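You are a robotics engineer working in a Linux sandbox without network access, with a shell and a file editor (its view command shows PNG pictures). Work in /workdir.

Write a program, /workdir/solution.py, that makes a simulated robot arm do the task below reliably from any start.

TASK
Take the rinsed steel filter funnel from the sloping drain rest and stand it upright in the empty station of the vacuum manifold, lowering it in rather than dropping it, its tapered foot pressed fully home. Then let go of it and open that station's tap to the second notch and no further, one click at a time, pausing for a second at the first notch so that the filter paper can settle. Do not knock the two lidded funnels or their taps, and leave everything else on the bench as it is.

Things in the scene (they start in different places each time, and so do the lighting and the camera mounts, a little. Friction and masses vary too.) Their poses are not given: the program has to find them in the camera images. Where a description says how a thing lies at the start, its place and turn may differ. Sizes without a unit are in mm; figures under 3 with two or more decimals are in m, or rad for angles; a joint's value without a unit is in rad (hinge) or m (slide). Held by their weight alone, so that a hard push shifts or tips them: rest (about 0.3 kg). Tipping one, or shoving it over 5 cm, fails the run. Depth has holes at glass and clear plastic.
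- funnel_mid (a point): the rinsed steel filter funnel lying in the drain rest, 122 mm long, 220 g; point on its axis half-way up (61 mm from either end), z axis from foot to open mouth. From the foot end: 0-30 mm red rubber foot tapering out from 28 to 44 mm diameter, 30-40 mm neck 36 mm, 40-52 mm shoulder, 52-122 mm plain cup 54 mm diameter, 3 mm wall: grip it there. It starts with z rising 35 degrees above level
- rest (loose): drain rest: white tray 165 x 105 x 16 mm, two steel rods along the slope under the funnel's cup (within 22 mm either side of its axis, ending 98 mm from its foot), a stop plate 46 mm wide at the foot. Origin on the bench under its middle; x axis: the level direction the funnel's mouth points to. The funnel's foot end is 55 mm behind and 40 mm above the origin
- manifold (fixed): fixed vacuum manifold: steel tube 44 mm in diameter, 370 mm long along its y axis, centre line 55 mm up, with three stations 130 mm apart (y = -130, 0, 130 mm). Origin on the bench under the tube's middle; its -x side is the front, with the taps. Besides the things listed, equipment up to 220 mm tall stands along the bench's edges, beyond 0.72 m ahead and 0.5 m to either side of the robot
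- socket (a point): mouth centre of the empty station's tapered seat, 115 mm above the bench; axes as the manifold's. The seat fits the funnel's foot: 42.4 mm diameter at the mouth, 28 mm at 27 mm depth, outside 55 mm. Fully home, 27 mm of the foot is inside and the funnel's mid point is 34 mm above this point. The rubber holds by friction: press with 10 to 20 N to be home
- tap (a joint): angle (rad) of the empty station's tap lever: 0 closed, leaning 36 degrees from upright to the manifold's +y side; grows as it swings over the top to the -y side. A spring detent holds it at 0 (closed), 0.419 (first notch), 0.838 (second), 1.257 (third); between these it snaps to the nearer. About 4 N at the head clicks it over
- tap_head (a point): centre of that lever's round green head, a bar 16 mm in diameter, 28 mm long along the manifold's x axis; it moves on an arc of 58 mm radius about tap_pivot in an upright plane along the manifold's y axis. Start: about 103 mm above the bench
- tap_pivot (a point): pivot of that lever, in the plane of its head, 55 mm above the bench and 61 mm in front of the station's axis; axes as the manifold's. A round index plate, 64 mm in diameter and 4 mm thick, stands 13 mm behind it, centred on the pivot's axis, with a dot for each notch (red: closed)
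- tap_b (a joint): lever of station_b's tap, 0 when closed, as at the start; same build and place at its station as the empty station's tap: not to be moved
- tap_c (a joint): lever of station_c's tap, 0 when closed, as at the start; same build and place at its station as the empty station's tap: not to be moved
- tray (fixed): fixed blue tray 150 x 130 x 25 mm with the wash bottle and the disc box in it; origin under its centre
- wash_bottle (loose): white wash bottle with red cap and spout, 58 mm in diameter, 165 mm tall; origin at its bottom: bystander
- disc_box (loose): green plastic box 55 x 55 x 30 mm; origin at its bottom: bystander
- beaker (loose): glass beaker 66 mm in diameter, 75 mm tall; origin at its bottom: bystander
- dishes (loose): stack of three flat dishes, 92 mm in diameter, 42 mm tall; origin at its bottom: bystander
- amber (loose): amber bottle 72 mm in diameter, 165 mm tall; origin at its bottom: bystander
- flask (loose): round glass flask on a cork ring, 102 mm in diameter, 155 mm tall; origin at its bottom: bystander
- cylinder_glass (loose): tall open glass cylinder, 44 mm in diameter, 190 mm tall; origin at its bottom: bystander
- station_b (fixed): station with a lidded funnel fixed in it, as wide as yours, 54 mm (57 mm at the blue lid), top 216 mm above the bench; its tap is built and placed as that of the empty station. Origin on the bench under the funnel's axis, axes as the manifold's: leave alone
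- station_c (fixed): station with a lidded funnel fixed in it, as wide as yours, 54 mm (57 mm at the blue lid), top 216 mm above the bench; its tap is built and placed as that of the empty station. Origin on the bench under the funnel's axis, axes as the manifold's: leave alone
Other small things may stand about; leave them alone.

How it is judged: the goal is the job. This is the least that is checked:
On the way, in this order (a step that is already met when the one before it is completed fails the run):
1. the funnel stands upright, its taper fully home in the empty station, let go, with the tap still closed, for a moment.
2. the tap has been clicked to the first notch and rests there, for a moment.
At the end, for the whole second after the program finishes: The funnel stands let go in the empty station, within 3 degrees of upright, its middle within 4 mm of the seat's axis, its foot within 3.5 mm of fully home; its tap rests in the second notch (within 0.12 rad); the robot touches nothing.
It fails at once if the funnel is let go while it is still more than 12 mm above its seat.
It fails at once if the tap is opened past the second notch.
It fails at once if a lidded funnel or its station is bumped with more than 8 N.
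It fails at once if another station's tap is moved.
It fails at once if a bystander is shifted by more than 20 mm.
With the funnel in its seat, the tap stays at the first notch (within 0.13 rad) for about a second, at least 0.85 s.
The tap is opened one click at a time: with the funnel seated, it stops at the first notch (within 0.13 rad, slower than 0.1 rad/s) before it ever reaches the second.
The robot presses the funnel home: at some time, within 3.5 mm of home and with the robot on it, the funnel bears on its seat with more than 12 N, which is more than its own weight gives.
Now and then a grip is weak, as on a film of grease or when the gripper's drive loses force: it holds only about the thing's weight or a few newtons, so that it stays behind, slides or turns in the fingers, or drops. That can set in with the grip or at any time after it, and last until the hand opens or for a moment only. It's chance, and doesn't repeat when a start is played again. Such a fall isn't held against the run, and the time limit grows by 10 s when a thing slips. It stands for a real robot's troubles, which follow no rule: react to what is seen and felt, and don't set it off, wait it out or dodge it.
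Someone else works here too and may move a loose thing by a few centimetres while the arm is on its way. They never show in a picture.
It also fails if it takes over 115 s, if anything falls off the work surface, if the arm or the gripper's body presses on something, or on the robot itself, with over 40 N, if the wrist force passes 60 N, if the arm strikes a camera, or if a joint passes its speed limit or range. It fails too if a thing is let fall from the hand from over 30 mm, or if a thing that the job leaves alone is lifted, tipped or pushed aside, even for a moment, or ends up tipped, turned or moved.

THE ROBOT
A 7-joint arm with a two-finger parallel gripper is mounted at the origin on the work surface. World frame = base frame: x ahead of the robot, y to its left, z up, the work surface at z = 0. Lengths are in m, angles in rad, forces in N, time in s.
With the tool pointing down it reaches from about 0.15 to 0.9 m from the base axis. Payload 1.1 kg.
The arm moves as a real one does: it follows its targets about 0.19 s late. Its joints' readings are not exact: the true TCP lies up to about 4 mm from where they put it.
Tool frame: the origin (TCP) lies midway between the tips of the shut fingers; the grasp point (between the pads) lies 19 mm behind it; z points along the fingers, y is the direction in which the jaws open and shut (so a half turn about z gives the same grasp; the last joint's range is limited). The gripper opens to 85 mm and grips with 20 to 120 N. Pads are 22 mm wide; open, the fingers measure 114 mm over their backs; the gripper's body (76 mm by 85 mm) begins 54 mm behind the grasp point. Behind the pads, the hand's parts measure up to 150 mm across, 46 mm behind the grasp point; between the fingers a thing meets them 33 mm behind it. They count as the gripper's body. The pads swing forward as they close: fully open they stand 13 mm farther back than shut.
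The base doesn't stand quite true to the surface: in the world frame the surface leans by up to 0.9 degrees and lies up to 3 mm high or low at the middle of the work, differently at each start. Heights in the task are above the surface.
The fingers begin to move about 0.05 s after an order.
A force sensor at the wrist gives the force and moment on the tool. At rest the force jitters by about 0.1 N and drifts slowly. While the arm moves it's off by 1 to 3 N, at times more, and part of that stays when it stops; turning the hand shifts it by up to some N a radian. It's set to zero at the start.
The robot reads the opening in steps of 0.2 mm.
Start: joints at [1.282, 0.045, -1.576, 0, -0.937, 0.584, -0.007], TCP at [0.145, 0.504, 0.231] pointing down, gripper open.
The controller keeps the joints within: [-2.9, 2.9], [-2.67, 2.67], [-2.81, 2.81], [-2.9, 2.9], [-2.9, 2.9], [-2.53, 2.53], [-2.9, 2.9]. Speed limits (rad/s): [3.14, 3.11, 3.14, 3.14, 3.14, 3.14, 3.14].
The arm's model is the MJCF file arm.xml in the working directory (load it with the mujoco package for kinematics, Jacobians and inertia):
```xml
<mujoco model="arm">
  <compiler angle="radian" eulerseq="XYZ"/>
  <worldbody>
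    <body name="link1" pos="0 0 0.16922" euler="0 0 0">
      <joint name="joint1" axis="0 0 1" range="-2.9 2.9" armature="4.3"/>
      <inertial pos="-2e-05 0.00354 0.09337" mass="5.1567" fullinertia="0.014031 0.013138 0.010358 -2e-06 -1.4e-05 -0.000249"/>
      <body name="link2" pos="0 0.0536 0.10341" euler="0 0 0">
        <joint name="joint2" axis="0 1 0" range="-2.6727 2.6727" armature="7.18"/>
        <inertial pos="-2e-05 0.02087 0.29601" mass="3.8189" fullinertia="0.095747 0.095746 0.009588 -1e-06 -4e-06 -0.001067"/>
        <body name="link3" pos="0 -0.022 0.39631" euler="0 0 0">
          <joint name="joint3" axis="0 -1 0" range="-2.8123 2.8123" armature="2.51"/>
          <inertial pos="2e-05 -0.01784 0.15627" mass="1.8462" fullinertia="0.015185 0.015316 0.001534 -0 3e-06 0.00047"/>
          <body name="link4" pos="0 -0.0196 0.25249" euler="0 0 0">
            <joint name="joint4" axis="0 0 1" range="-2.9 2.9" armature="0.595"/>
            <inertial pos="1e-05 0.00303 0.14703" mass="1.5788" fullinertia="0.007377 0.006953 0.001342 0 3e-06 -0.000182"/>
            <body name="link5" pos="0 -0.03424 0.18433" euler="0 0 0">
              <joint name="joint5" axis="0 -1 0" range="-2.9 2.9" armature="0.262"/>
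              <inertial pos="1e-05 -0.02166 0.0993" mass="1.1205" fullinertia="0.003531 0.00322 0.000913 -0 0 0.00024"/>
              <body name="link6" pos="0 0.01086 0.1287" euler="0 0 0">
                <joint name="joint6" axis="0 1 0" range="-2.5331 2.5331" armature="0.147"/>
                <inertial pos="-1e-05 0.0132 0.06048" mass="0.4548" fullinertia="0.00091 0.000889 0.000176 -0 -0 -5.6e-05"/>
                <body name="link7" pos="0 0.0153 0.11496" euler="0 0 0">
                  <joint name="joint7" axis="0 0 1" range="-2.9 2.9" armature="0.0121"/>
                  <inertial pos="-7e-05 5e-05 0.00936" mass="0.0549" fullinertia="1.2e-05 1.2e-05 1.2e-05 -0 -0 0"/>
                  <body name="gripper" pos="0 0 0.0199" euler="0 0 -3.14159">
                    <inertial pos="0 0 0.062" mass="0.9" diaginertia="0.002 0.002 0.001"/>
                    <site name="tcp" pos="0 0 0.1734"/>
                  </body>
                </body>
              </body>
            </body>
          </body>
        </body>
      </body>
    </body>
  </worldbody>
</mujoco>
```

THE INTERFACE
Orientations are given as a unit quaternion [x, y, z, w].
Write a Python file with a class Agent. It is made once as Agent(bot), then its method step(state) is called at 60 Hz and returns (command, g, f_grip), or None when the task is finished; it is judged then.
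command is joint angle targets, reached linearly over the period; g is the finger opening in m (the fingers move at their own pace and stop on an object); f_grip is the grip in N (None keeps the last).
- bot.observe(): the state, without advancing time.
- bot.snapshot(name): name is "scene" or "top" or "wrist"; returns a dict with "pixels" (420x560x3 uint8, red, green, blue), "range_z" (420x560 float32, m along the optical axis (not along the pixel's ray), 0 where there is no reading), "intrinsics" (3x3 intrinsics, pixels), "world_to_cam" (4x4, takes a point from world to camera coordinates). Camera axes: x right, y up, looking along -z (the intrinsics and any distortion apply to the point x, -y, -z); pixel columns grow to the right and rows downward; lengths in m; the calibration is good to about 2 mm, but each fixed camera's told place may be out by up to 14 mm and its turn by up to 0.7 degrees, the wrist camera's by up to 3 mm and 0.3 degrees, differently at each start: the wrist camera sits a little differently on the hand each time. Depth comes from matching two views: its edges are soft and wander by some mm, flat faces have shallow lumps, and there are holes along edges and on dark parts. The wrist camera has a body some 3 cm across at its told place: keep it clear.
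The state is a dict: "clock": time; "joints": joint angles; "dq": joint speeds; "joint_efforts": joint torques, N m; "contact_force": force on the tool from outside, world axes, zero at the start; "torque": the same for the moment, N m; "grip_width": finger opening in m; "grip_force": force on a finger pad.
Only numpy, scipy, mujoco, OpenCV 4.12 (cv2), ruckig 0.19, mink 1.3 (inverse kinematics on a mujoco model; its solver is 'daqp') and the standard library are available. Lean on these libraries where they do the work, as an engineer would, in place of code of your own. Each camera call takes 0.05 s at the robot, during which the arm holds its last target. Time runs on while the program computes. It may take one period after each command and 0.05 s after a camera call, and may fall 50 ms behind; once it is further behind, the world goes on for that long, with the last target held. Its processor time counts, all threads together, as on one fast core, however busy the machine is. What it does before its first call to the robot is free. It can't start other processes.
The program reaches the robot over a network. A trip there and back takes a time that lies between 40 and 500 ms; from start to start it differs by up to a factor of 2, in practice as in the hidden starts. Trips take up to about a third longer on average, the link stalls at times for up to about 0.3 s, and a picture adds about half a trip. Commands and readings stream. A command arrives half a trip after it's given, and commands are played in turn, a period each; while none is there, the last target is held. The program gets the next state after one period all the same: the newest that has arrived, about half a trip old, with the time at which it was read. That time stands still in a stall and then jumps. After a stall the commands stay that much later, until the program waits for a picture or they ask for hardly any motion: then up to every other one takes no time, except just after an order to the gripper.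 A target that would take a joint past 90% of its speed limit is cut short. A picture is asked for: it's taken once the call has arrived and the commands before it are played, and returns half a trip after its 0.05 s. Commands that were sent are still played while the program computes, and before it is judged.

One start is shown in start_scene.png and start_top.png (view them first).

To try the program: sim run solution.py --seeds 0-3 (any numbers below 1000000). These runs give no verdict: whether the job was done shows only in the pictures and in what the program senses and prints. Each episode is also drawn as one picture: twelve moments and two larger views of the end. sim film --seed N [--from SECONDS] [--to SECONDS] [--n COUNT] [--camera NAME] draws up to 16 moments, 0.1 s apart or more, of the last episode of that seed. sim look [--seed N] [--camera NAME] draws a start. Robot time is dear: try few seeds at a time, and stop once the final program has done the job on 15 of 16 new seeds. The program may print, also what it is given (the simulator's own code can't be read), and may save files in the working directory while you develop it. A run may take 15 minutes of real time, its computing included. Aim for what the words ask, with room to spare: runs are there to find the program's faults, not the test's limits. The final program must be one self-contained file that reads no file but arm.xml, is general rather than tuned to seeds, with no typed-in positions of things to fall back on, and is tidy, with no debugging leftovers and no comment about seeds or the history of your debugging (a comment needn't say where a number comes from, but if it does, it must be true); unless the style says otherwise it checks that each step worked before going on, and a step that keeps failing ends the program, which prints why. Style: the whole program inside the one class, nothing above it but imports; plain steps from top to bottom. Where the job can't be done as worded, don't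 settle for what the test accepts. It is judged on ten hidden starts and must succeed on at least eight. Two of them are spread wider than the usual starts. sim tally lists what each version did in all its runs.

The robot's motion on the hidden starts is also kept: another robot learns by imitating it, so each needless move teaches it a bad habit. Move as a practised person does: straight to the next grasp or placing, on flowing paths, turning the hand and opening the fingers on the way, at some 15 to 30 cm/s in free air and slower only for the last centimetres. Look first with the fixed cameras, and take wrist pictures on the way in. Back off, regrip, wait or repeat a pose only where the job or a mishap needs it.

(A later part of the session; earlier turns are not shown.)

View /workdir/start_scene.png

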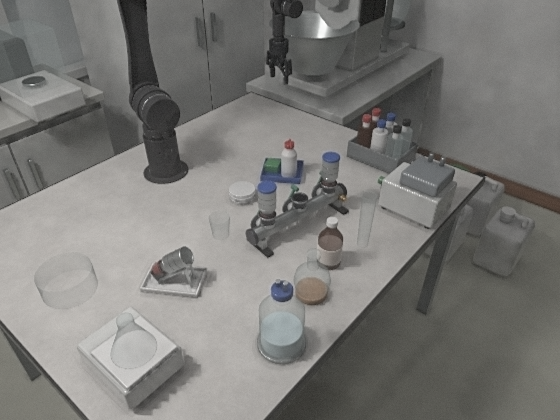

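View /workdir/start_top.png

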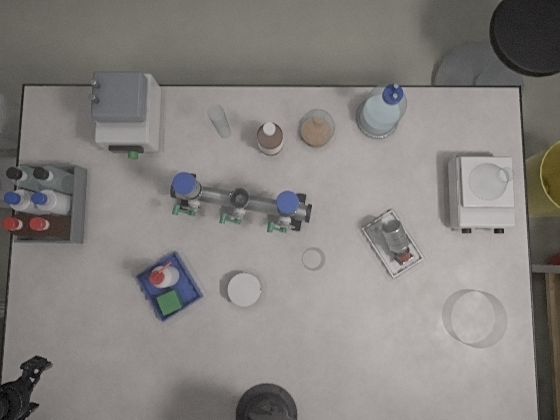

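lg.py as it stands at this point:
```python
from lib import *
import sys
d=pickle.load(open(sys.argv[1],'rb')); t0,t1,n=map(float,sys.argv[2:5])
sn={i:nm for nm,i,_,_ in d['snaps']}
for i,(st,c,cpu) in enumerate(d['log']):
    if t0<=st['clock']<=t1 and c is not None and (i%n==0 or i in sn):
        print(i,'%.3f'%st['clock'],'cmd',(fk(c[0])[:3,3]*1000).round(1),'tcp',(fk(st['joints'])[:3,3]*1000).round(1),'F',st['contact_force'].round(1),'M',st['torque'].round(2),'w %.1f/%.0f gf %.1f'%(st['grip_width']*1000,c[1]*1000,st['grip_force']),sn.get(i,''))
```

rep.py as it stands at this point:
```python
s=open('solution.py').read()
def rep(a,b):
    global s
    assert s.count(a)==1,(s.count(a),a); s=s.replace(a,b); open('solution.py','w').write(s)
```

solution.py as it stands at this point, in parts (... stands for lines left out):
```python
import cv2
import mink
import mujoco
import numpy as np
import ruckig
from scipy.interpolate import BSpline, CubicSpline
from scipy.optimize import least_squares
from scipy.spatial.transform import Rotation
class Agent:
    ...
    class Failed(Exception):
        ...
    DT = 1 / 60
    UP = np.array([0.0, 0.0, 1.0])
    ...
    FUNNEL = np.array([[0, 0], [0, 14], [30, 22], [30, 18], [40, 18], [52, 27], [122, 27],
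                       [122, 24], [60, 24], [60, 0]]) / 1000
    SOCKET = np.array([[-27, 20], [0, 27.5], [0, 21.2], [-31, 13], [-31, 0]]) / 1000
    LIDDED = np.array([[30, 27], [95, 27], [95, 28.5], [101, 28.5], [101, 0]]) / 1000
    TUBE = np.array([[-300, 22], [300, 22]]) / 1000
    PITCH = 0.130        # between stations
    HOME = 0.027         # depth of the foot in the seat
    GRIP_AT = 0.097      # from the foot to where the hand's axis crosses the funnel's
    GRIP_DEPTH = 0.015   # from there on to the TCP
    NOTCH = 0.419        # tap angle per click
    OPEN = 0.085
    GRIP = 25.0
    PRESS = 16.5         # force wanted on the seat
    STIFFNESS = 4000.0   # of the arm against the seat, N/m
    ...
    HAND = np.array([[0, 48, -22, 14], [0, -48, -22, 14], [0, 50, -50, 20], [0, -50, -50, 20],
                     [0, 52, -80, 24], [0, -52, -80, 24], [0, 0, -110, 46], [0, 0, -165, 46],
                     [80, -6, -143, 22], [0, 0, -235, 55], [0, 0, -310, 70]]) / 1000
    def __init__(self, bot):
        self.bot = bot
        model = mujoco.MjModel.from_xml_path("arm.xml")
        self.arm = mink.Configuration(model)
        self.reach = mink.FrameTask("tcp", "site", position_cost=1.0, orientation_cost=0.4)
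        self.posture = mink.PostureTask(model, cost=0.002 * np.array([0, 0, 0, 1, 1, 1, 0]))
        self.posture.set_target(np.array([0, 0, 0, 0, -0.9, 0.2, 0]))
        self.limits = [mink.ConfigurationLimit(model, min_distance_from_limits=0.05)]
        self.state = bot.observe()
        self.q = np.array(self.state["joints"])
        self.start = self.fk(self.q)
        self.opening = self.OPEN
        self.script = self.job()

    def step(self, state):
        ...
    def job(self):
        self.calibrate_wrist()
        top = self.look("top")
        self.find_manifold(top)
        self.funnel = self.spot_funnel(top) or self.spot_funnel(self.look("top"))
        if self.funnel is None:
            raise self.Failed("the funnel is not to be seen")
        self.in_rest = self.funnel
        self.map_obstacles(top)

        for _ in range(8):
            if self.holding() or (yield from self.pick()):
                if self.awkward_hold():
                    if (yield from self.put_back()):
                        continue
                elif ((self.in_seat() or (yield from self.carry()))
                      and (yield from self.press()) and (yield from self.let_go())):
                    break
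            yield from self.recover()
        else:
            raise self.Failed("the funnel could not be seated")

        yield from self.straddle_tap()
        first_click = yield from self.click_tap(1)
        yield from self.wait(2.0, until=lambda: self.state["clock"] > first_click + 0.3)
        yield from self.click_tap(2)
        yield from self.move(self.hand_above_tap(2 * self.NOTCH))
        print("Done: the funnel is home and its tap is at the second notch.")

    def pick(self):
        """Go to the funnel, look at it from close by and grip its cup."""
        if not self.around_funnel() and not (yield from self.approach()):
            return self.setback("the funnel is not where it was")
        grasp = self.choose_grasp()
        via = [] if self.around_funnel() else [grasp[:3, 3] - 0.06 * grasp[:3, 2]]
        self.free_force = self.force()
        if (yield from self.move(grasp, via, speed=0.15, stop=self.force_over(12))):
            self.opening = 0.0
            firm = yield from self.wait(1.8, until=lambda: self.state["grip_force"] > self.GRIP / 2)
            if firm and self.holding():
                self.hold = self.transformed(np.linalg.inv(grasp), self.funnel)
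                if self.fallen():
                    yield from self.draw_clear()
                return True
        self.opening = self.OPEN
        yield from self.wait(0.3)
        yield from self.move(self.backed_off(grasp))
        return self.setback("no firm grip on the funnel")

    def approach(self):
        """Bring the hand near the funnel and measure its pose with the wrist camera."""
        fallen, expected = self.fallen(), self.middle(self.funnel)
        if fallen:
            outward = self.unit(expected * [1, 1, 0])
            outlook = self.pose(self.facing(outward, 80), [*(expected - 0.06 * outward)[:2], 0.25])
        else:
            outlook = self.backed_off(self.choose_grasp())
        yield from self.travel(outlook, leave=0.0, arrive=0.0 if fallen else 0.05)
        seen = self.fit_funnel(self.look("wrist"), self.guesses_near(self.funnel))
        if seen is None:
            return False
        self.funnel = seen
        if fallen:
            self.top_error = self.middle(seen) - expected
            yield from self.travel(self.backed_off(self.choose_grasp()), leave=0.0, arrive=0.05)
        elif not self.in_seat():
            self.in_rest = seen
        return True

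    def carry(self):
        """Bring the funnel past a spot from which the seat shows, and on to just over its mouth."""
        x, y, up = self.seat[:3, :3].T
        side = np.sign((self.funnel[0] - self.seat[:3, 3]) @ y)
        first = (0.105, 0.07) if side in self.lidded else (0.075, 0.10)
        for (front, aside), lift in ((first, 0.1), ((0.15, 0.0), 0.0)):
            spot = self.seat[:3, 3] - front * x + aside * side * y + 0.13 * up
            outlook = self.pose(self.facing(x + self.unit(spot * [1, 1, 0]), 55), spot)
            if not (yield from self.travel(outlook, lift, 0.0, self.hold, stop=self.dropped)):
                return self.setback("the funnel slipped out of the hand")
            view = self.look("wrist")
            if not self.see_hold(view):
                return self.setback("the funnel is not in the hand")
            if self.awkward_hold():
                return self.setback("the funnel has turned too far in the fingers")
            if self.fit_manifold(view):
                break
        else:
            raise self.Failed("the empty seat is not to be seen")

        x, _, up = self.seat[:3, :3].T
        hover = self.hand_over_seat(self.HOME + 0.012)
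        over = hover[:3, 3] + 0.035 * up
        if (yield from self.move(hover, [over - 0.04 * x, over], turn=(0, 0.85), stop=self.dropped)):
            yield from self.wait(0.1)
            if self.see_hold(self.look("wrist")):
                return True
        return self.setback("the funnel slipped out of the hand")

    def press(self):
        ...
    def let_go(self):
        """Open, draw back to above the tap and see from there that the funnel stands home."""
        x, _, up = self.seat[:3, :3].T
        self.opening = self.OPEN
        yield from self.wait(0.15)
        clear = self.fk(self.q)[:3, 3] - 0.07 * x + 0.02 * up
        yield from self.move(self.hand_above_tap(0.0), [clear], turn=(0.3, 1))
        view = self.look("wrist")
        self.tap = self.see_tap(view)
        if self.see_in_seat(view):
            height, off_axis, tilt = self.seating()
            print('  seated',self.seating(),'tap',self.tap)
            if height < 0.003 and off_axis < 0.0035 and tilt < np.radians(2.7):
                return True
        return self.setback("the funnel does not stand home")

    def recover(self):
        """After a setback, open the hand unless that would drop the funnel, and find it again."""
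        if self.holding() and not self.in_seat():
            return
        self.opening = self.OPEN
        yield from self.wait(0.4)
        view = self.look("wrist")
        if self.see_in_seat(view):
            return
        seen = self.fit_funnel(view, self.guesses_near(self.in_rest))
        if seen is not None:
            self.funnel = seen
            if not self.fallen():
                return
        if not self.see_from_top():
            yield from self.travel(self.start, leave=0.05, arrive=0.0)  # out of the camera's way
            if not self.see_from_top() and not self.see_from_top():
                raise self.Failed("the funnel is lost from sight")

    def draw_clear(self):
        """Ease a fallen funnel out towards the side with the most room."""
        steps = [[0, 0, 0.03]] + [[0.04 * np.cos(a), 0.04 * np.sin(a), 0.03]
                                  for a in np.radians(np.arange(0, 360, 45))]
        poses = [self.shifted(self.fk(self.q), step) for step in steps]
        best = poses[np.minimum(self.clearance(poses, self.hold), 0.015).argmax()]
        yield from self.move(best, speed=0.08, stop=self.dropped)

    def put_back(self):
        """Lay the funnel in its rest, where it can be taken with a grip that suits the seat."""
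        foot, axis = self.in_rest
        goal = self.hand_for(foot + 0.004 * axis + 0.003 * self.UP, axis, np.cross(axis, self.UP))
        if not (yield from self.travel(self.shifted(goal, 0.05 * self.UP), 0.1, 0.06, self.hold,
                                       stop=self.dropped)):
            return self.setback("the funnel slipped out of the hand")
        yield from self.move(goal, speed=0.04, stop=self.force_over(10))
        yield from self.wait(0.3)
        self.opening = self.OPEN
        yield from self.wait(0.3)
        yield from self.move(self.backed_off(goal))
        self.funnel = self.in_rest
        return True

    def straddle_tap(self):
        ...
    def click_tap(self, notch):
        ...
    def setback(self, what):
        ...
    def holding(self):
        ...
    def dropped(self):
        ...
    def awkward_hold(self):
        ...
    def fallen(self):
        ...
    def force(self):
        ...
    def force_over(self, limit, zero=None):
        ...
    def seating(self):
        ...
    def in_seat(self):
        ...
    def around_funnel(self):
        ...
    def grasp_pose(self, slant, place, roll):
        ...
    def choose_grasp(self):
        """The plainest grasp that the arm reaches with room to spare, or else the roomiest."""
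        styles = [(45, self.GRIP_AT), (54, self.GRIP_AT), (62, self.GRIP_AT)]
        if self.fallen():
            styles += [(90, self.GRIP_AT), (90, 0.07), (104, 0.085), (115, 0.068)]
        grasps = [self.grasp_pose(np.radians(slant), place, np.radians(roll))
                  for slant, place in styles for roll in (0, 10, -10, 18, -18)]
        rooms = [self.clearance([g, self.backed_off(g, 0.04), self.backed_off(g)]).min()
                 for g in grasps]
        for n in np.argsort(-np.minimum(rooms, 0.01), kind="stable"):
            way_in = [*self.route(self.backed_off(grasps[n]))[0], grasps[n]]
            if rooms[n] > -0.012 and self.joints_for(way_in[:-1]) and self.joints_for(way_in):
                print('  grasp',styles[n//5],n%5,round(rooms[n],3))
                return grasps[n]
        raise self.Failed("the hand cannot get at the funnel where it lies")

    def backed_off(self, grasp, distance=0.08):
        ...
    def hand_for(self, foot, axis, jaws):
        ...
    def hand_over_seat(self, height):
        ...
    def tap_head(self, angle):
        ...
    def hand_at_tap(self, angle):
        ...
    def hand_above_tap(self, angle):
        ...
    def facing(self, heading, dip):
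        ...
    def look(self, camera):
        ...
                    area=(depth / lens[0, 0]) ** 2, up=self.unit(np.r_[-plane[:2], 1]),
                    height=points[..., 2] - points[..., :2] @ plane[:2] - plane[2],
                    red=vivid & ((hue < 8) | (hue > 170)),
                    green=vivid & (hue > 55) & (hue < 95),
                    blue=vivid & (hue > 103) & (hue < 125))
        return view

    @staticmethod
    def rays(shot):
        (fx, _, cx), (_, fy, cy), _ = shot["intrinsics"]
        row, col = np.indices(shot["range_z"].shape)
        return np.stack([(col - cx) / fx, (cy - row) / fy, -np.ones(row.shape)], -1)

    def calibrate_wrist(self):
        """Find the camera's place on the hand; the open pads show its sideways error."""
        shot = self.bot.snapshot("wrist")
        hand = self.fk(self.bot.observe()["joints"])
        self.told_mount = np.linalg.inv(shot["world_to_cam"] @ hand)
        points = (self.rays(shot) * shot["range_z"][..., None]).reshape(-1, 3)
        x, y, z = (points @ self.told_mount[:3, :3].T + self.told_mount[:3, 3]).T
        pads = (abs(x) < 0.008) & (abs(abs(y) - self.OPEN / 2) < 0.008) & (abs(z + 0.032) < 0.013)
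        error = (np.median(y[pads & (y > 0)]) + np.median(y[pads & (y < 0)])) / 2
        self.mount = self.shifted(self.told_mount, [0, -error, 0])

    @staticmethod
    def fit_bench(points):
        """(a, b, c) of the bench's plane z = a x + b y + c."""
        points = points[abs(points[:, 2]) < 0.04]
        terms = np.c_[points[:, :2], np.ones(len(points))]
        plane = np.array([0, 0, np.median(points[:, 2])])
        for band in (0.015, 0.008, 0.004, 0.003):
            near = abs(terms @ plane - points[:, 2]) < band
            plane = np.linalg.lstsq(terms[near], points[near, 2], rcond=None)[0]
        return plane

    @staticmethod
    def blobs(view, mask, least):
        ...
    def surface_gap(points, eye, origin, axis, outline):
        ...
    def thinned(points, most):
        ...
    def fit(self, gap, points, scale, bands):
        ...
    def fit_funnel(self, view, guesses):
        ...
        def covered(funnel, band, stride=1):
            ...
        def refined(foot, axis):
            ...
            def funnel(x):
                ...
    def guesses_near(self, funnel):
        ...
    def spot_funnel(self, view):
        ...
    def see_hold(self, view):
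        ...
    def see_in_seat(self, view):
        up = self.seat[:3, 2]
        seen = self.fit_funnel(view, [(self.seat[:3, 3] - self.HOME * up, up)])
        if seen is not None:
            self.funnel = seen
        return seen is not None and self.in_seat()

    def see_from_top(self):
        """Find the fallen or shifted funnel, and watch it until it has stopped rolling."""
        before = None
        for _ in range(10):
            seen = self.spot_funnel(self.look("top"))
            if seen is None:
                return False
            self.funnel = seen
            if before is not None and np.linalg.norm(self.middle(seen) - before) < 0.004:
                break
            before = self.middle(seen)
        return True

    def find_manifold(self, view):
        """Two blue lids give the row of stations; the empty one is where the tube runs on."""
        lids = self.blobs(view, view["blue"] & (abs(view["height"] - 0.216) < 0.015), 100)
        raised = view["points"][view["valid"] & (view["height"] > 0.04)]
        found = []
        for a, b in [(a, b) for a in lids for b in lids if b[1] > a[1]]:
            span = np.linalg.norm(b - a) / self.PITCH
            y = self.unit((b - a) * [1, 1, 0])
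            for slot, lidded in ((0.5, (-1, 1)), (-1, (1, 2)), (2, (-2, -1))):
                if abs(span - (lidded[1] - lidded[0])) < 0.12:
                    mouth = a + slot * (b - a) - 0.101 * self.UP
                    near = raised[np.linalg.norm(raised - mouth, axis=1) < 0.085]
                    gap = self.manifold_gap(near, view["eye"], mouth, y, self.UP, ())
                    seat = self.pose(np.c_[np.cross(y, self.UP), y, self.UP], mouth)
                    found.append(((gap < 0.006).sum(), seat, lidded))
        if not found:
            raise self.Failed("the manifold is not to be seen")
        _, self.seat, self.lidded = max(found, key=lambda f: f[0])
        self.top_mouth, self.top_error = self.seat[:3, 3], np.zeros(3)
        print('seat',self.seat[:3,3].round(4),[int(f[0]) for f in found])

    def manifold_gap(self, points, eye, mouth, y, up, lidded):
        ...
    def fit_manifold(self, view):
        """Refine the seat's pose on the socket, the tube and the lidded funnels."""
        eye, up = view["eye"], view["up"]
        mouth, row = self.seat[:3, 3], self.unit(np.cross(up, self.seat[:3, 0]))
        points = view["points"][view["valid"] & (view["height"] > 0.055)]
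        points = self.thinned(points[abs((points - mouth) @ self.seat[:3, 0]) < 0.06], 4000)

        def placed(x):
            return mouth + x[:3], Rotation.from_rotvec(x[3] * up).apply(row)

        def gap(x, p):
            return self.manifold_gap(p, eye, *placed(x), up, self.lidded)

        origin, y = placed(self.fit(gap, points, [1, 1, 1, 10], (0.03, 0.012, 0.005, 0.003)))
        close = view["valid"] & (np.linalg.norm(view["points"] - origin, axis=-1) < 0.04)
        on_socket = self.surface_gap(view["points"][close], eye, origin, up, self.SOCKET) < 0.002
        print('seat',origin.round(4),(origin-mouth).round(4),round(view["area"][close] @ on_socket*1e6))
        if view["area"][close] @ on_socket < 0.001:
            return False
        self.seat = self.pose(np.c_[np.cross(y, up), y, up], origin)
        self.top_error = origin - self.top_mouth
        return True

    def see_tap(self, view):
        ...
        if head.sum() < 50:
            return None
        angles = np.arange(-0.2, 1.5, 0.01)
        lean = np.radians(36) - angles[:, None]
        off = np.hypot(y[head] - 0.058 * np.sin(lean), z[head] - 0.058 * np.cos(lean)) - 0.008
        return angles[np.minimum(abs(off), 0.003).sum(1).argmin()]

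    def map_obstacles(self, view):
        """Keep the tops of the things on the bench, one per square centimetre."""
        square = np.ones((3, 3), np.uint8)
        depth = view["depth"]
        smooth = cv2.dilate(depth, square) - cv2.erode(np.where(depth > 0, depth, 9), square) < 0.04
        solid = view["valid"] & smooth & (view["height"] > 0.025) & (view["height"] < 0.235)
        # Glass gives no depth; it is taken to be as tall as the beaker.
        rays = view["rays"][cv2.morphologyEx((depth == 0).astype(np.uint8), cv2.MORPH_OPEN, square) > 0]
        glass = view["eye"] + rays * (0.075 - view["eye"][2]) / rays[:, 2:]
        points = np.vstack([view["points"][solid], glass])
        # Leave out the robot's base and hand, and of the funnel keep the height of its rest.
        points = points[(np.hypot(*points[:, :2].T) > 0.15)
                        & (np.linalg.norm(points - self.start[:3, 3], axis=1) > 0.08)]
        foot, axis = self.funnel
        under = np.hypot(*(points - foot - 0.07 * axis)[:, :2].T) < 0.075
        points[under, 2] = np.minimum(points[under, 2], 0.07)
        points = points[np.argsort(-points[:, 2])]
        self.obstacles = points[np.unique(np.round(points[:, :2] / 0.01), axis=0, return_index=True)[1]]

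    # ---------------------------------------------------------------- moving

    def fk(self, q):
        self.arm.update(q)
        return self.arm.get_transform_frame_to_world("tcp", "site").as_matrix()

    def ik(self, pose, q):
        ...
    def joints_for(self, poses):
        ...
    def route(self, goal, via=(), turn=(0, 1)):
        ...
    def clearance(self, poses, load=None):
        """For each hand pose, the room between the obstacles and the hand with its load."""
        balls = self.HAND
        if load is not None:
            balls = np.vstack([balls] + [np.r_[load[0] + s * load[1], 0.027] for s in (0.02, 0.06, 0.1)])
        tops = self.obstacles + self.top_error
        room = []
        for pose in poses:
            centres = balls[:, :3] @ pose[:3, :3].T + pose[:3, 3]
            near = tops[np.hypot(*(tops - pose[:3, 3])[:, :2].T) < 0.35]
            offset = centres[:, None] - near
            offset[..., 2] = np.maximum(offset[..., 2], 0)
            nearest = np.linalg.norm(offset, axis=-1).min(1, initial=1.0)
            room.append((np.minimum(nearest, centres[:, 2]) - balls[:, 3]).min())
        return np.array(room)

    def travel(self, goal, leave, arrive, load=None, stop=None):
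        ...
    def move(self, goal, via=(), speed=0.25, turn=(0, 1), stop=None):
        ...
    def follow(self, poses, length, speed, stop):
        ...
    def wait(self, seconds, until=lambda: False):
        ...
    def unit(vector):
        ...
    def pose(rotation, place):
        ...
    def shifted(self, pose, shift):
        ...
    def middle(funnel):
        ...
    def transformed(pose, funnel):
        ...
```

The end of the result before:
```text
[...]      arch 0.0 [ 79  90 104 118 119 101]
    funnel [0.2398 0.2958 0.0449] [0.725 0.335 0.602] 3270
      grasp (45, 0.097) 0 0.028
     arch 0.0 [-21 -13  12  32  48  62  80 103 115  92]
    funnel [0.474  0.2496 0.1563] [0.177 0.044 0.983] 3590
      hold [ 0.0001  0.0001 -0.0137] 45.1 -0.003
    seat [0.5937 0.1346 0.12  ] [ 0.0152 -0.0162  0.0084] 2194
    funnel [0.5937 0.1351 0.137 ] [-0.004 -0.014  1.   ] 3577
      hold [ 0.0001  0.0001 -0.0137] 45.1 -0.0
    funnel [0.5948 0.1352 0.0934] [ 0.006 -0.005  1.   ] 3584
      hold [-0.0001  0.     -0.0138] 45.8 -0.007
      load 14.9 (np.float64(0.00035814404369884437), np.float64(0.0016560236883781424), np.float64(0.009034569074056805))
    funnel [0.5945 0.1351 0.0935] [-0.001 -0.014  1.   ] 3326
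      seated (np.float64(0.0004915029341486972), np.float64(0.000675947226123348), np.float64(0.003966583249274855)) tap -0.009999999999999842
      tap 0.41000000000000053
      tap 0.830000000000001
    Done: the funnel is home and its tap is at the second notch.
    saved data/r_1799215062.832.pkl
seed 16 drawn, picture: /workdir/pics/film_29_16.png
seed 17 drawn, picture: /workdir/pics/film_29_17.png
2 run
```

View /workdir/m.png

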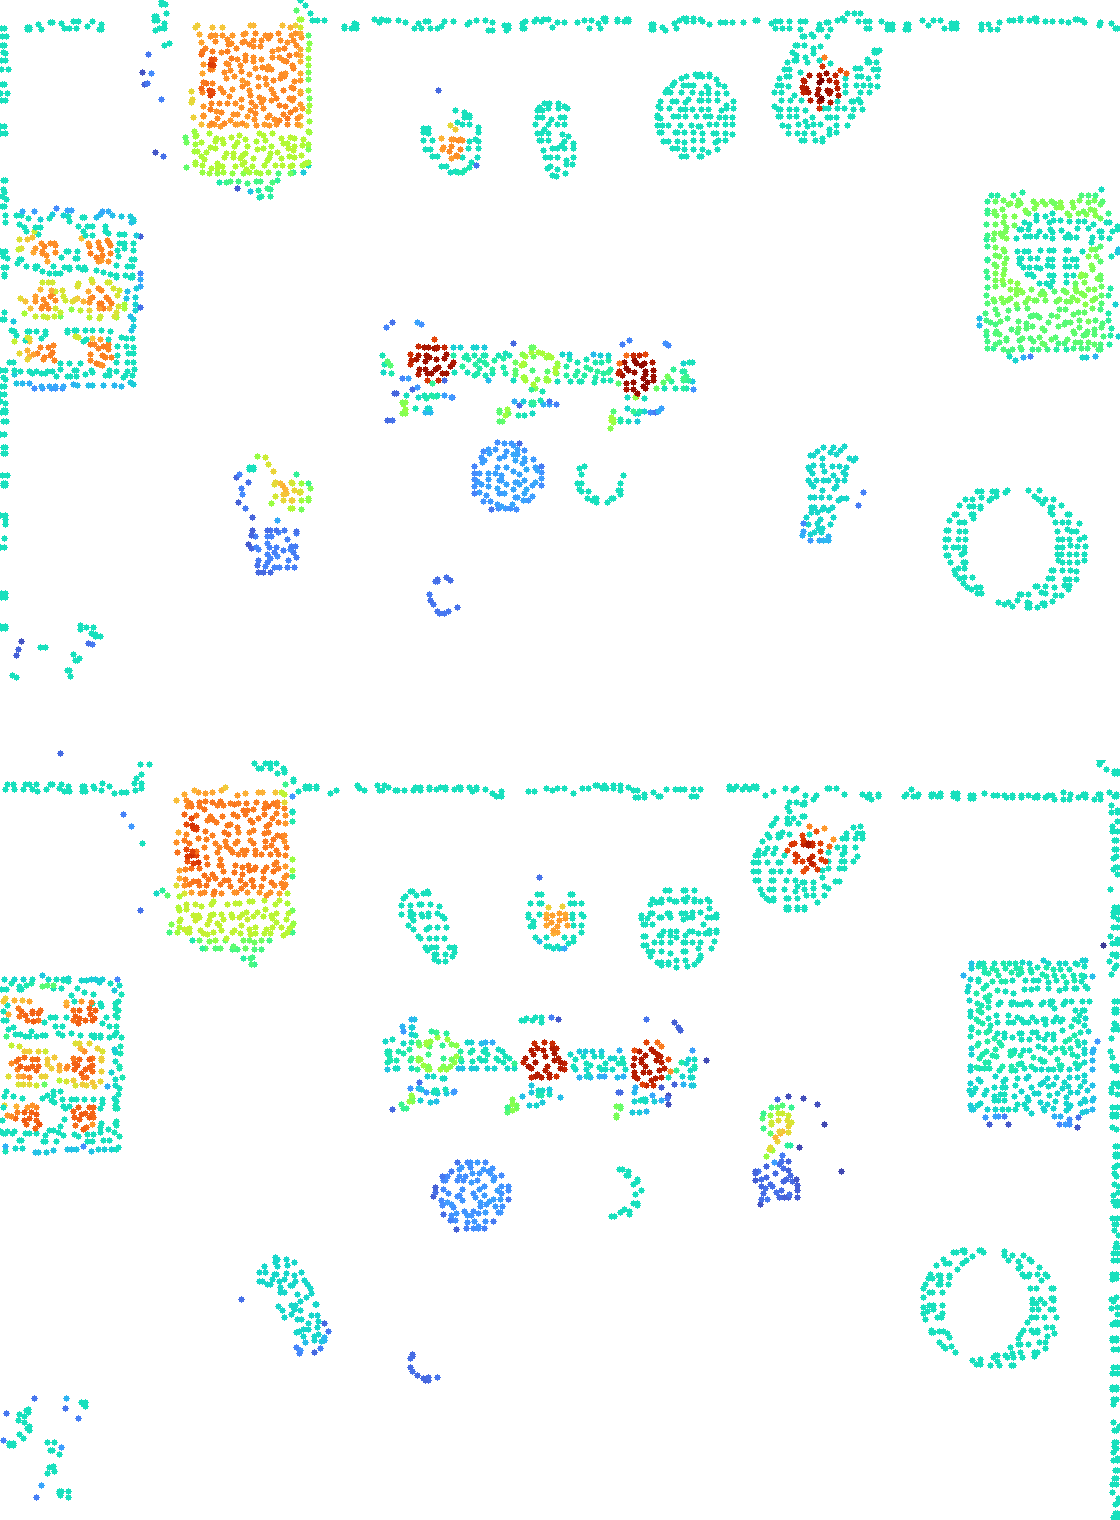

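```bash
cd /workdir; sim film --seed 16 --from 17.8 --to 19.3 --n 8 --camera wrist; python lg.py data/r_1799215062.832.pkl 15.5 25 8 | cut -c1-140
```

View /workdir/pics/film_29_16.png

```text
picture: /workdir/pics/part_0_16.png
640 15.567 cmd [539.6 251.4  94.2] tcp [534.  251.8 141.2] F [ 1.4 -0.5  0.2] M [0.29 0.04 0.09] w 85.1/85 gf 0.0 
648 15.667 cmd [538.1 248.4  84.2] tcp [538.1 252.7 123.9] F [ 2.8 -1.2 -0.8] M [0.29 0.01 0.09] w 85.1/85 gf 0.0 
656 15.850 cmd [535.4 243.1  66.1] tcp [538.5 250.7 101.7] F [ 2.9 -2.  -0.8] M [0.3  0.01 0.07] w 85.1/85 gf 0.0 
664 15.975 cmd [532.6 237.6  47.1] tcp [538.8 251.   97.6] F [ 2.2 -2.4 -0.6] M [0.31 0.01 0.09] w 85.1/85 gf 0.0 
672 16.108 cmd [530.  232.3  29.4] tcp [541.2 252.   95.6] F [ 2.4 -2.3  0.4] M [0.3  0.   0.09] w 85.1/85 gf 0.0 
680 16.233 cmd [528.6 229.7  20.4] tcp [540.5 249.7  85.6] F [ 2.3 -2.2 -0.2] M [0.3  0.02 0.08] w 85.1/85 gf 0.0 
688 16.375 cmd [528.5 229.5  19.5] tcp [535.7 243.8  65.6] F [ 1.9 -2.7  0.2] M [0.3  0.02 0.07] w 85.1/0 gf 0.0 
696 16.475 cmd [528.5 229.5  19.5] tcp [532.7 239.8  50.9] F [ 3.3 -2.7 -0.8] M [0.3  0.03 0.08] w 85.1/0 gf 0.0 
704 16.650 cmd [528.5 229.5  19.5] tcp [529.1 232.8  29.3] F [ 2.2 -3.1 -0.9] M [0.29 0.02 0.09] w 85.1/0 gf 0.0 
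712 16.750 cmd [528.5 229.5  19.5] tcp [528.3 230.6  22.9] F [ 1.9 -2.7 -0.3] M [0.28 0.02 0.08] w 82.6/0 gf 0.0 
720 16.867 cmd [528.5 229.5  19.5] tcp [528.5 230.   20.6] F [ 2.4 -2.1 -0.4] M [0.3  0.03 0.08] w 67.1/0 gf 0.0 
728 17.017 cmd [528.6 229.6  19.6] tcp [528.9 230.   20.3] F [ 1.7 -1.5  5.6] M [0.23 0.29 0.03] w 53.7/0 gf 29.1 
736 17.142 cmd [531.9 232.9  23.1] tcp [528.9 230.   20.3] F [ 1.8 -1.7  5.4] M [0.24 0.28 0.02] w 53.7/0 gf 29.1 
744 17.283 cmd [537.9 238.8  29.4] tcp [528.9 230.   20.3] F [ 1.7 -1.3  5.6] M [0.24 0.28 0.03] w 53.7/0 gf 29.1 
752 17.450 cmd [543.9 244.8  35.8] tcp [528.9 230.   20.3] F [ 1.8 -1.4  5.5] M [0.23 0.28 0.04] w 53.7/0 gf 29.1 
760 17.583 cmd [549.9 250.9  42.2] tcp [529.1 230.   20.2] F [-1.  -2.7  7. ] M [-0.13  0.75 -0.04] w 53.7/0 gf 29.2 
768 17.700 cmd [555.4 256.3  48. ] tcp [531.9 231.8  21.6] F [-3.3  0.5 -2.5] M [ 0.77  0.63 -0.31] w 53.7/0 gf 28.4 
776 17.817 cmd [556.8 257.7  49.5] tcp [535.5 235.5  26.6] F [-4.5  0.4 -1.7] M [ 0.83  1.   -0.52] w 53.7/0 gf 28.5 
784 17.950 cmd [556.8 257.7  50.8] tcp [540.2 240.9  32.9] F [-9.3 -0.3 -0.4] M [ 0.42  1.61 -0.98] w 53.7/0 gf 28.6 
792 18.117 cmd [556.4 257.8  61.4] tcp [542.7 245.7  39.7] F [-14.1  -3.3  -0.7] M [ 0.15  2.53 -1.57] w 53.7/0 gf 28.5 
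800 18.250 cmd [553.5 258.6  84.2] tcp [543.6 248.9  43.9] F [-19.   -4.9  -1.6] M [-0.03  3.44 -2.12] w 53.7/0 gf 28.5 
808 18.383 cmd [540.  262.1 115. ] tcp [545.3 252.4  45.7] F [-12.8   4.6  -5.1] M [ 1.84  2.31 -1.39] w 53.7/0 gf 28.6 
816 18.517 cmd [510.6 269.7 135.9] tcp [555.8 256.4  50.1] F [ 2.2 -2.7 -2.5] M [ 0.41 -0.14  0.09] w 53.7/0 gf 28.6 
824 18.633 cmd [475.4 278.9 143.9] tcp [555.6 256.4  62.3] F [ 2.2 -3.2 -3.2] M [ 0.39 -0.1   0.07] w 53.7/0 gf 28.6 
832 18.767 cmd [439.5 288.2 148.2] tcp [551.6 259.1  89. ] F [ 2.3 -2.2 -1.2] M [ 0.4  -0.18  0.11] w 53.7/0 gf 28.6 
840 18.917 cmd [403.9 297.5 154.5] tcp [534.8 266.3 122. ] F [ 3.7 -2.7 -1.1] M [ 0.35 -0.08  0.11] w 53.7/0 gf 28.6 
848 19.050 cmd [368.5 306.7 162.1] tcp [504.5 275.4 139.5] F [ 1.6 -1.7 -3.7] M [0.34 0.09 0.11] w 53.7/0 gf 28.6 
856 19.125 cmd [333.  315.9 166.1] tcp [484.1 279.9 145.3] F [ 3.5 -3.  -3. ] M [0.32 0.19 0.1 ] w 53.7/0 gf 28.6 
864 19.233 cmd [306.9 322.7 154.1] tcp [454.1 286.5 150.8] F [ 2.8 -1.7 -1.7] M [0.27 0.33 0.12] w 53.7/0 gf 28.6 
872 19.442 cmd [301.1 324.2 136.4] tcp [400.4 298.4 160.7] F [ 1.4 -1.   0. ] M [0.02 0.55 0.11] w 53.7/0 gf 28.6 
880 19.575 cmd [301.  324.2 130.1] tcp [369.5 306.5 166.7] F [ 3.5 -1.9  0.6] M [-0.09  0.55  0.1 ] w 53.7/0 gf 28.6 
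888 19.717 cmd [301.  324.2 129.7] tcp [334.4 315.6 168. ] F [ 1.7  0.2 -0.3] M [-0.2   0.64  0.1 ] w 53.7/0 gf 28.6 
896 19.825 cmd [301.  324.2 126.1] tcp [315.3 321.1 159.3] F [ 0.6  0.1 -0.4] M [-0.25  0.66  0.12] w 53.7/0 gf 28.6 
904 19.933 cmd [301.  324.2 120.7] tcp [306.2 323.  146.5] F [ 0.5 -0.8 -2.2] M [-0.33  0.66  0.1 ] w 53.7/0 gf 28.6 
912 20.108 cmd [301.  324.2 115.4] tcp [302.7 324.4 135.8] F [ 1.9 -0.1 -1.5] M [-0.32  0.6   0.09] w 53.7/0 gf 28.6 
920 20.200 cmd [301.  324.2 110.1] tcp [302.3 324.6 133.3] F [ 2.  -0.  -0.7] M [-0.31  0.58  0.08] w 53.7/0 gf 28.6 
928 20.308 cmd [301.  324.2 104.7] tcp [302.  324.7 130.1] F [ 1.4  0.1 -0.1] M [-0.31  0.58  0.09] w 53.7/0 gf 28.6 
936 20.517 cmd [301.  324.2  99.4] tcp [301.3 324.4 121.2] F [ 1.7 -0.2 -0.8] M [-0.32  0.59  0.08] w 53.7/0 gf 28.6 
944 20.600 cmd [301.  324.2  94.1] tcp [301.2 324.4 117.7] F [ 1.7 -0.6 -0.6] M [-0.32  0.59  0.09] w 53.7/0 gf 28.6 
952 20.775 cmd [301.  324.2  88.7] tcp [301.  324.8 110.7] F [ 2.  -0.3 -0.6] M [-0.33  0.6   0.09] w 53.7/0 gf 28.6 
960 20.917 cmd [301.  324.2  83.4] tcp [301.  325.1 105.1] F [ 2.  -0.5 -0.6] M [-0.3   0.59  0.09] w 53.7/0 gf 28.6 
968 21.033 cmd [301.  324.2  79.9] tcp [301.  324.7 100.4] F [ 2.1 -0.6 -0.4] M [-0.33  0.59  0.09] w 53.7/0 gf 28.6 
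976 21.167 cmd [301.  324.2  79.8] tcp [301.  324.5  95. ] F [ 2.1 -1.1 -1.2] M [-0.31  0.6   0.09] w 53.7/0 gf 28.6 
984 21.275 cmd [301.  324.2  79.8] tcp [301.  324.4  90.6] F [ 1.3  0.1 -0.8] M [-0.31  0.6   0.08] w 53.7/0 gf 28.6 
992 21.450 cmd [301.  324.2  79.8] tcp [301.  324.3  83.7] F [ 1.6  0.2 -0.8] M [-0.32  0.6   0.1 ] w 53.7/85 gf 28.6 
1000 21.550 cmd [301.  324.2  79.8] tcp [301. 324.  81.] F [ 1.9 -0.2 -1.1] M [-0.31  0.6   0.07] w 53.7/85 gf 28.6 
1008 21.708 cmd [301.  324.2  79.8] tcp [301.  324.2  80.1] F [ 1.6 -0.2 -1.1] M [-0.32  0.59  0.09] w 53.7/85 gf 28.6 
1016 21.825 cmd [299.5 323.5  82.1] tcp [301.2 324.6  80.3] F [ 1.6 -0.1  1.6] M [-0.21  0.38  0.08] w 64.4/85 gf 0.0 
1024 21.983 cmd [292.4 320.1  93.3] tcp [301.2 324.6  80.3] F [ 1.8 -0.2  1.4] M [-0.21  0.4   0.08] w 84.4/85 gf 0.0 
1032 22.092 cmd [280.  314.2 112.7] tcp [301.2 324.6  80.3] F [ 1.7 -0.1  1.5] M [-0.2   0.38  0.08] w 85.1/85 gf 0.0 
1040 22.233 cmd [267.6 308.3 132. ] tcp [300.9 324.6  80.3] F [ 1.6 -0.5  0.8] M [-0.22  0.41  0.08] w 85.1/85 gf 0.0 
1048 22.358 cmd [260.6 305.  142.9] tcp [297.7 322.   84.2] F [ 1.8 -0.3  0.2] M [-0.22  0.4   0.07] w 85.1/85 gf 0.0 
1056 22.467 cmd [259.2 304.3 145.1] tcp [291.  318.1  94. ] F [ 2.4 -0.3  1. ] M [-0.21  0.4   0.09] w 85.1/85 gf 0.0 
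1064 22.650 cmd [260.1 304.7 145.7] tcp [275.1 309.5 116.7] F [2.6 0.2 0.9] M [-0.22  0.4   0.08] w 85.1/85 gf 0.0 
1072 22.783 cmd [266.4 307.7 150.6] tcp [265.8 306.2 131.9] F [ 1.5 -0.4  1.6] M [-0.23  0.4   0.09] w 85.1/85 gf 0.0 
1080 22.892 cmd [276.  312.3 159.2] tcp [261.5 304.6 139. ] F [ 1.  -0.5  1.5] M [-0.21  0.4   0.08] w 85.1/85 gf 0.0 
1088 23.042 cmd [285.5 316.8 168.3] tcp [260. 304. 143.] F [ 1.7 -0.2  1.2] M [-0.24  0.39  0.09] w 85.1/85 gf 0.0 
1096 23.167 cmd [295.  321.4 177.4] tcp [261.3 305.9 147. ] F [ 1.1 -0.4  1.2] M [-0.21  0.43  0.08] w 85.1/85 gf 0.0 
1104 23.292 cmd [305.1 326.2 185.7] tcp [266.6 308.4 152.7] F [ 0.8 -0.5  0.7] M [-0.21  0.4   0.1 ] w 85.1/85 gf 0.0 
1112 23.442 cmd [316.6 331.7 185.4] tcp [275.9 311.5 161.2] F [ 1.7 -0.4  1.7] M [-0.16  0.33  0.07] w 85.1/85 gf 0.0 
1120 23.542 cmd [319.5 333.1 172.6] tcp [282.1 313.4 167.3] F [-1.5 -1.8  0.2] M [-0.14  0.31  0.08] w 85.1/85 gf 0.0 
1128 23.675 cmd [319.9 333.3 166.7] tcp [292.1 318.5 176.8] F [ 1.4 -1.  -0. ] M [-0.05  0.19  0.06] w 85.1/85 gf 0.0 
1134 23.792 cmd [319.9 333.3 166.4] tcp [301.7 324.  183.9] F [1.1 0.3 0.9] M [-0.    0.1   0.05] w 85.1/85 gf 0.0 wrist
1136 24.492 cmd [319.9 333.3 166.3] tcp [319.4 333.4 167.5] F [ 1.2 -0.6 -0.2] M [ 0.04 -0.05  0.05] w 85.1/85 gf 0.0 
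1144 24.617 cmd [318.9 332.7 161.5] tcp [319.6 333.2 167. ] F [ 1.5 -0.4  0.3] M [ 0.06 -0.03  0.05] w 85.1/85 gf 0.0 
1152 24.758 cmd [316.2 331.2 145.9] tcp [319.6 333.1 166.7] F [ 1.5 -0.3  0.3] M [ 0.05 -0.03  0.04] w 85.1/85 gf 0.0 
1160 24.867 cmd [313.3 329.7 126.2] tcp [319.7 333.1 166.5] F [ 1.5 -0.5  0.3] M [ 0.06 -0.03  0.05] w 85.1/85 gf 0.0
```

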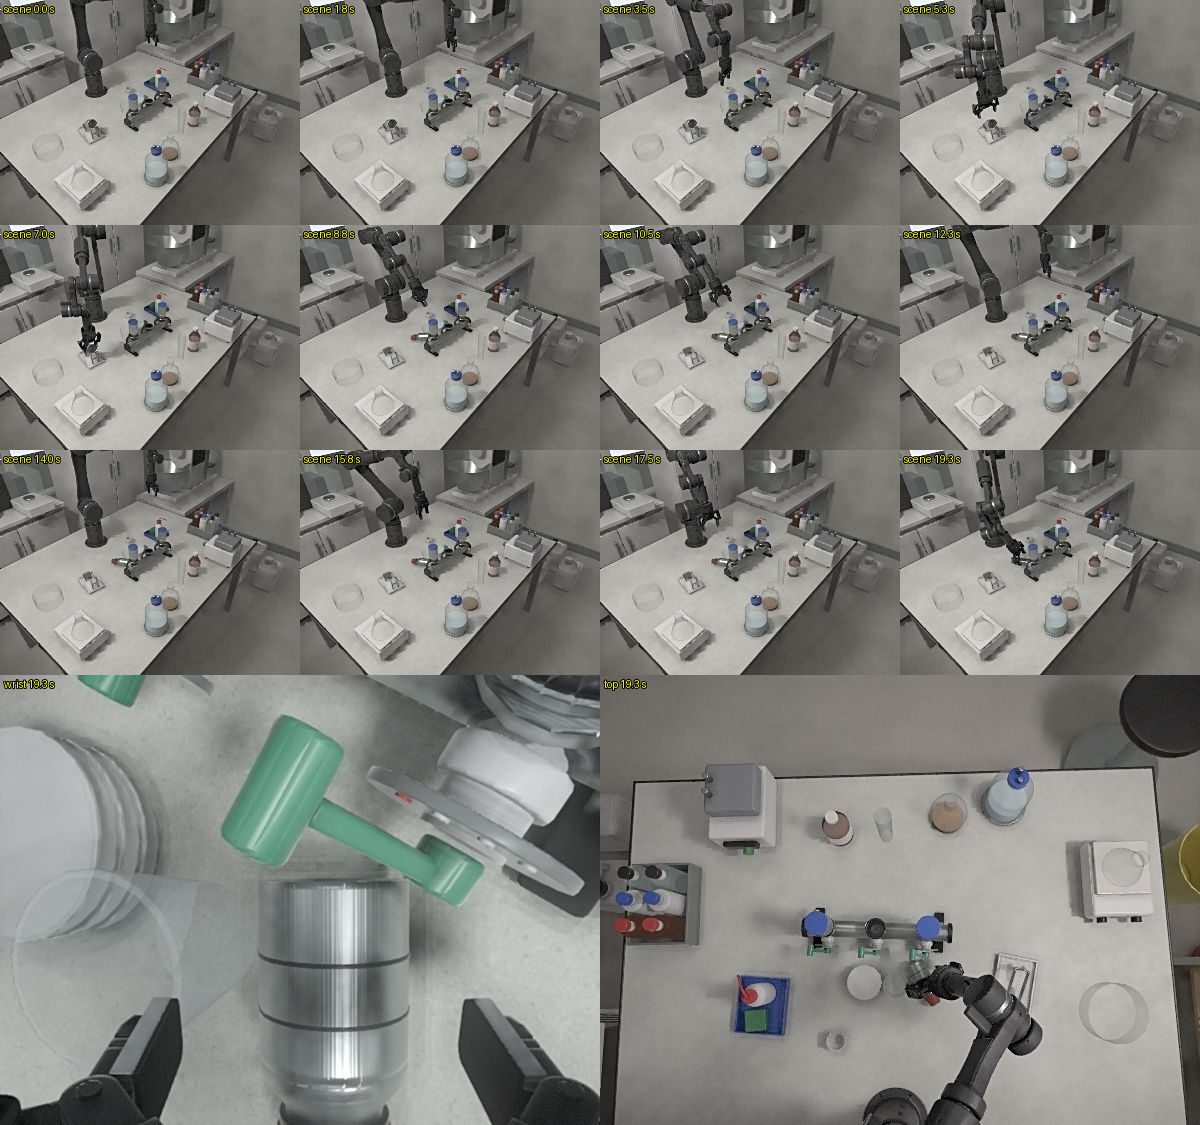

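```bash
cd /workdir; python - <<'E'
import rep as R
from rep import rep
def cut(a,b): return R.s[R.s.index(a):R.s.index(b)]
rep("        self.top_error = origin - self.top_mouth\n","        self.obstacles += origin - mouth\n")
rep("        self.top_mouth, self.top_error = self.seat[:3, 3], np.zeros(3)\n","")
rep("        tops = self.obstacles + self.top_error\n","")
rep("near = tops[np.hypot(*(tops - pose[:3, 3])[:, :2].T) < 0.35]","near = self.obstacles[self.apart(self.obstacles, pose[:3, 3]) < 0.35]")
rep('''    @staticmethod
    def middle(''','''    @staticmethod
    def apart(points, place):
        """Distances as seen from above."""
        return np.hypot(*(points - place)[:, :2].T)

    @staticmethod
    def middle(''')
rep(cut("    def map_obstacles","    # ---------------------------------------------------------------- moving"),'''    def tops(self, view, hole):
        """The tops of the things in a picture, one point per square centimetre.

        Holes in the depth, `hole` pixels wide or more, count as glass of the beaker's height.
        """
        depth, square = view["depth"], np.ones((3, 3), np.uint8)
        jump = cv2.dilate(depth, square) - cv2.erode(np.where(view["valid"], depth, 9), square)
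        raised = view["valid"] & (view["height"] > 0.025)
        robot = raised & (view["height"] > 0.235)
        holes = ~view["valid"] & (cv2.dilate(robot.astype(np.uint8), square, iterations=8) == 0)
        holes = cv2.morphologyEx(holes.astype(np.uint8), cv2.MORPH_OPEN, np.ones((hole, hole)))
        rays = view["rays"][holes > 0]
        glass = view["eye"] + rays * (0.075 - view["eye"][2]) / rays[:, 2:]
        points = np.vstack([view["points"][raised & ~robot & (jump < 0.03)], glass])
        points = points[np.argsort(-points[:, 2])]
        cells = np.round(points[:, :2] / 0.01) @ [1000, 1]
        return points[np.unique(cells, return_index=True)[1]]

    def map_bench(self, view):
        """Obstacles all over the bench, without the robot, and with the rest as if empty."""
        tops = self.tops(view, 2)
        tops = tops[(self.apart(tops, np.zeros(3)) > 0.15)
                    & (np.linalg.norm(tops - self.start[:3, 3], axis=1) > 0.08)]
        rest = self.apart(tops, self.middle(self.funnel)) < 0.08
        tops[rest, 2] = np.minimum(tops[rest, 2], 0.07)
        self.obstacles = tops

    def map_surroundings(self, view):
        """Renew the low obstacles around the fallen funnel from a close picture."""
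        middle, (foot, axis) = self.middle(self.funnel), self.funnel
        new = self.tops(view, 5)
        along = np.clip((new - foot) @ axis, 0.02, 0.10)
        own = np.linalg.norm(new - foot - np.outer(along, axis), axis=1) < 0.038
        kept = (self.apart(self.obstacles, middle) > 0.1) | (self.obstacles[:, 2] > 0.14)
        self.obstacles = np.vstack([self.obstacles[kept], new[~own]])

''')
rep("self.map_obstacles(top)","self.map_bench(top)")
rep('''        seen = self.fit_funnel(self.look("wrist"), self.guesses_near(self.funnel))
''','''        view = self.look("wrist")
        seen = self.fit_funnel(view, self.guesses_near(self.funnel))
''')
rep("            self.top_error = self.middle(seen) - expected\n","            self.map_surroundings(view)\n            self.opening = 0.066\n")
rep("        if (yield from self.move(grasp, via, speed=0.15, stop=self.force_over(12))):","        opening, speed = self.opening, 0.04 if self.fallen() else 0.15\n        if (yield from self.move(grasp, via, speed, stop=self.force_over(10))):")
rep('''        self.opening = self.OPEN
        yield from self.wait(0.3)
        yield from self.move(self.backed_off(grasp))''','''        self.opening = opening
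        yield from self.wait(0.3)
        yield from self.move(self.backed_off(grasp))''')
rep('''        balls = self.HAND
''','''        balls = self.HAND.copy()
        fingers = abs(balls[:, 1]) > 0.04
        balls[fingers, 1] -= np.sign(balls[fingers, 1]) * (self.OPEN - max(self.opening, 0.054)) / 2
''')
rep("rooms[n] > -0.012","rooms[n] > -0.005")
rep("styles += [(90, self.GRIP_AT), (90, 0.07), (104, 0.085), (115, 0.068)]","styles += [(90, 0.105), (90, 0.085), (90, 0.062), (104, 0.085), (115, 0.062)]")
rep(cut("        steps = [[0, 0, 0.03]]","    def put_back"),'''        back = -0.04 * self.unit(self.funnel[1] * [1, 1, 0])
        steps = [0 * back, *Rotation.from_euler("z", [[0], [35], [-35]], degrees=True).apply(back)]
        poses = [self.shifted(self.fk(self.q), step + 0.03 * self.UP) for step in steps]
        best = poses[np.minimum(self.clearance(poses, self.hold), 0.01).argmax()]
        yield from self.move(best, speed=0.06, stop=self.dropped)

''')
rep('"""Ease a fallen funnel out towards the side with the most room."""','"""Lift a fallen funnel a little, foot first if its mouth lies under something."""')
rep(cut("        if not self.see_from_top():","    def draw_clear"),'''        if not (self.watch("wrist") or self.watch("top")):
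            yield from self.travel(self.start, leave=0.05, arrive=0.0)  # out of the camera's way
            if not (self.watch("top") or self.watch("top")):
                raise self.Failed("the funnel is lost from sight")

''')
rep("def see_from_top(self):","def watch(self, camera):")
rep('''seen = self.spot_funnel(self.look("top"))
            if''','''seen = self.spot_funnel(self.look(camera))
            if''')
E
sed -i 's/map_obstacles/map_bench/' t6.py
mkf(){ (cat solution.py devtail.py; echo "WHERE,TICK,LAST,WIDTH=$2"; cat fault.py) > $1; }
mv data/r_* old;  mkf fb.py "'carry',70,20,0.06"; mkf fd.py "'carry',45,20,0.06"; F='^     move\|arch\|^    funnel\|hold\|^      [ 0-9-]*\]$'; sim run fb.py --seeds 16,19 | grep -v "$F";  sim run fd.py --seeds 20-21 | grep -v "$F"
```

```text
seed 16: ran (41.48 s, 1.18 s of it while the program computed)
  peaks (forces smoothed over 0.04 s; joint_speed as a share of its limit): {'wrist_N': 18.56, 'joint_speed': 0.49}
  printed:
    seat [0.4895 0.0301 0.1177] [730]
      grasp (45, 0.097) 0 0.031
      grasp (45, 0.097) 0 0.03
    FAULT 7.6417
    8.8 s: the funnel is not in the hand
      grasp (90, 0.062) 1 0.02
      grasp (90, 0.062) 1 0.02
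      grasp (45, 0.097) 0 0.03
      grasp (45, 0.097) 0 0.031
    seat [0.4933 0.0364 0.1169] [ 0.0038  0.0063 -0.0008] 2178
      load 16.9 (np.float64(0.00025717882327754363), np.float64(0.00157911947445838), np.float64(0.015138600175930765))
      seated (np.float64(0.0004253205409610779), np.float64(0.0011895475034723842), np.float64(0.004641463009667274)) tap 0.010000000000000175
      tap 0.44000000000000056
      tap 0.850000000000001
    Done: the funnel is home and its tap is at the second notch.
    saved data/r_1799215199.818.pkl
seed 19: ran (40.64 s, 0.99 s of it while the program computed)
  peaks (forces smoothed over 0.04 s; joint_speed as a share of its limit): {'wrist_N': 19.06, 'joint_speed': 0.48}
  printed:
    seat [0.6778 0.0595 0.1083] [704]
      grasp (45, 0.097) 2 0.011
     133 130 126 131 144 139 124 114  97]
      grasp (45, 0.097) 0 0.016
    FAULT 8.0583
    9.3 s: the funnel slipped out of the hand
      grasp (90, 0.085) 1 0.011
      grasp (90, 0.085) 1 0.011
      grasp (45, 0.097) 0 0.016
      grasp (45, 0.097) 0 0.016
    seat [0.6689 0.0422 0.1146] [-0.0089 -0.0173  0.0063] 2151
      load 18.2 (np.float64(0.000647279509274918), np.float64(0.0013929512855841485), np.float64(0.012137435532743409))
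      seated (np.float64(0.0010317313282038089), np.float64(0.0011313468598873066), np.float64(0.006207165496077984)) tap 0.020000000000000184
      tap 0.44000000000000056
      tap 0.850000000000001
    Done: the funnel is home and its tap is at the second notch.
    saved data/r_1799215200.751.pkl
seed 16 drawn, picture: /workdir/pics/film_31_16.png
seed 19 drawn, picture: /workdir/pics/film_31_19.png
2 run
seed 20: ran (32.38 s, 1.0 s of it while the program computed)
  peaks (forces smoothed over 0.04 s; joint_speed as a share of its limit): {'wrist_N': 14.67, 'joint_speed': 0.56}
  printed:
    seat [ 0.5733 -0.2147  0.1277] [636, 68]
      grasp (45, 0.097) 0 0.04
     144 152 150 148 153 148 141 135 126]
      grasp (45, 0.097) 0 0.03
    FAULT 7.8417
    8.7 s: the funnel slipped out of the hand
      grasp (45, 0.097) 1 0.013
      grasp (45, 0.097) 1 0.013
    seat [ 0.574  -0.2108  0.1184] [ 0.0007  0.0039 -0.0092] 2172
      load 15.4 (np.float64(5.967484911384782e-05), np.float64(0.001586023143633854), np.float64(0.007378410272829537))
      seated (np.float64(-0.0008233795870144327), np.float64(0.0007977198965973424), np.float64(0.00623457013170939)) tap -0.009999999999999842
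      tap 0.42000000000000054
      tap 0.860000000000001
    Done: the funnel is home and its tap is at the second notch.
    saved data/r_1799215258.086.pkl
seed 21: ran (35.06 s, 1.01 s of it while the program computed)
  peaks (forces smoothed over 0.04 s; joint_speed as a share of its limit): {'wrist_N': 23.48, 'joint_speed': 0.53}
  printed:
    seat [ 0.6876 -0.0983  0.1261] [733]
      grasp (45, 0.097) 0 0.032
      grasp (45, 0.097) 0 0.027
    FAULT 5.6667
    7.1 s: the funnel slipped out of the hand
      grasp (45, 0.097) 0 0.022
      grasp (45, 0.097) 0 0.022
     106  93  82]
    seat [ 0.6733 -0.1135  0.1172] [-0.0144 -0.0152 -0.0089] 2092
      load 14.2 (np.float64(-0.0003274673784143915), np.float64(0.0018206065359630346), np.float64(0.011977657985980897))
      load 21.1 (np.float64(-0.00022625436914000194), np.float64(0.0021666509482815063), np.float64(0.024251950499116375))
      seated (np.float64(-0.000852027333712823), np.float64(0.0009330965914071668), np.float64(0.004808023255898993)) tap -0.01999999999999985
      tap 0.3900000000000005
      tap 0.840000000000001
    Done: the funnel is home and its tap is at the second notch.
    saved data/r_1799215260.908.pkl
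seed 20 drawn, picture: /workdir/pics/film_33_20.png
seed 21 drawn, picture: /workdir/pics/film_33_21.png
2 run
```

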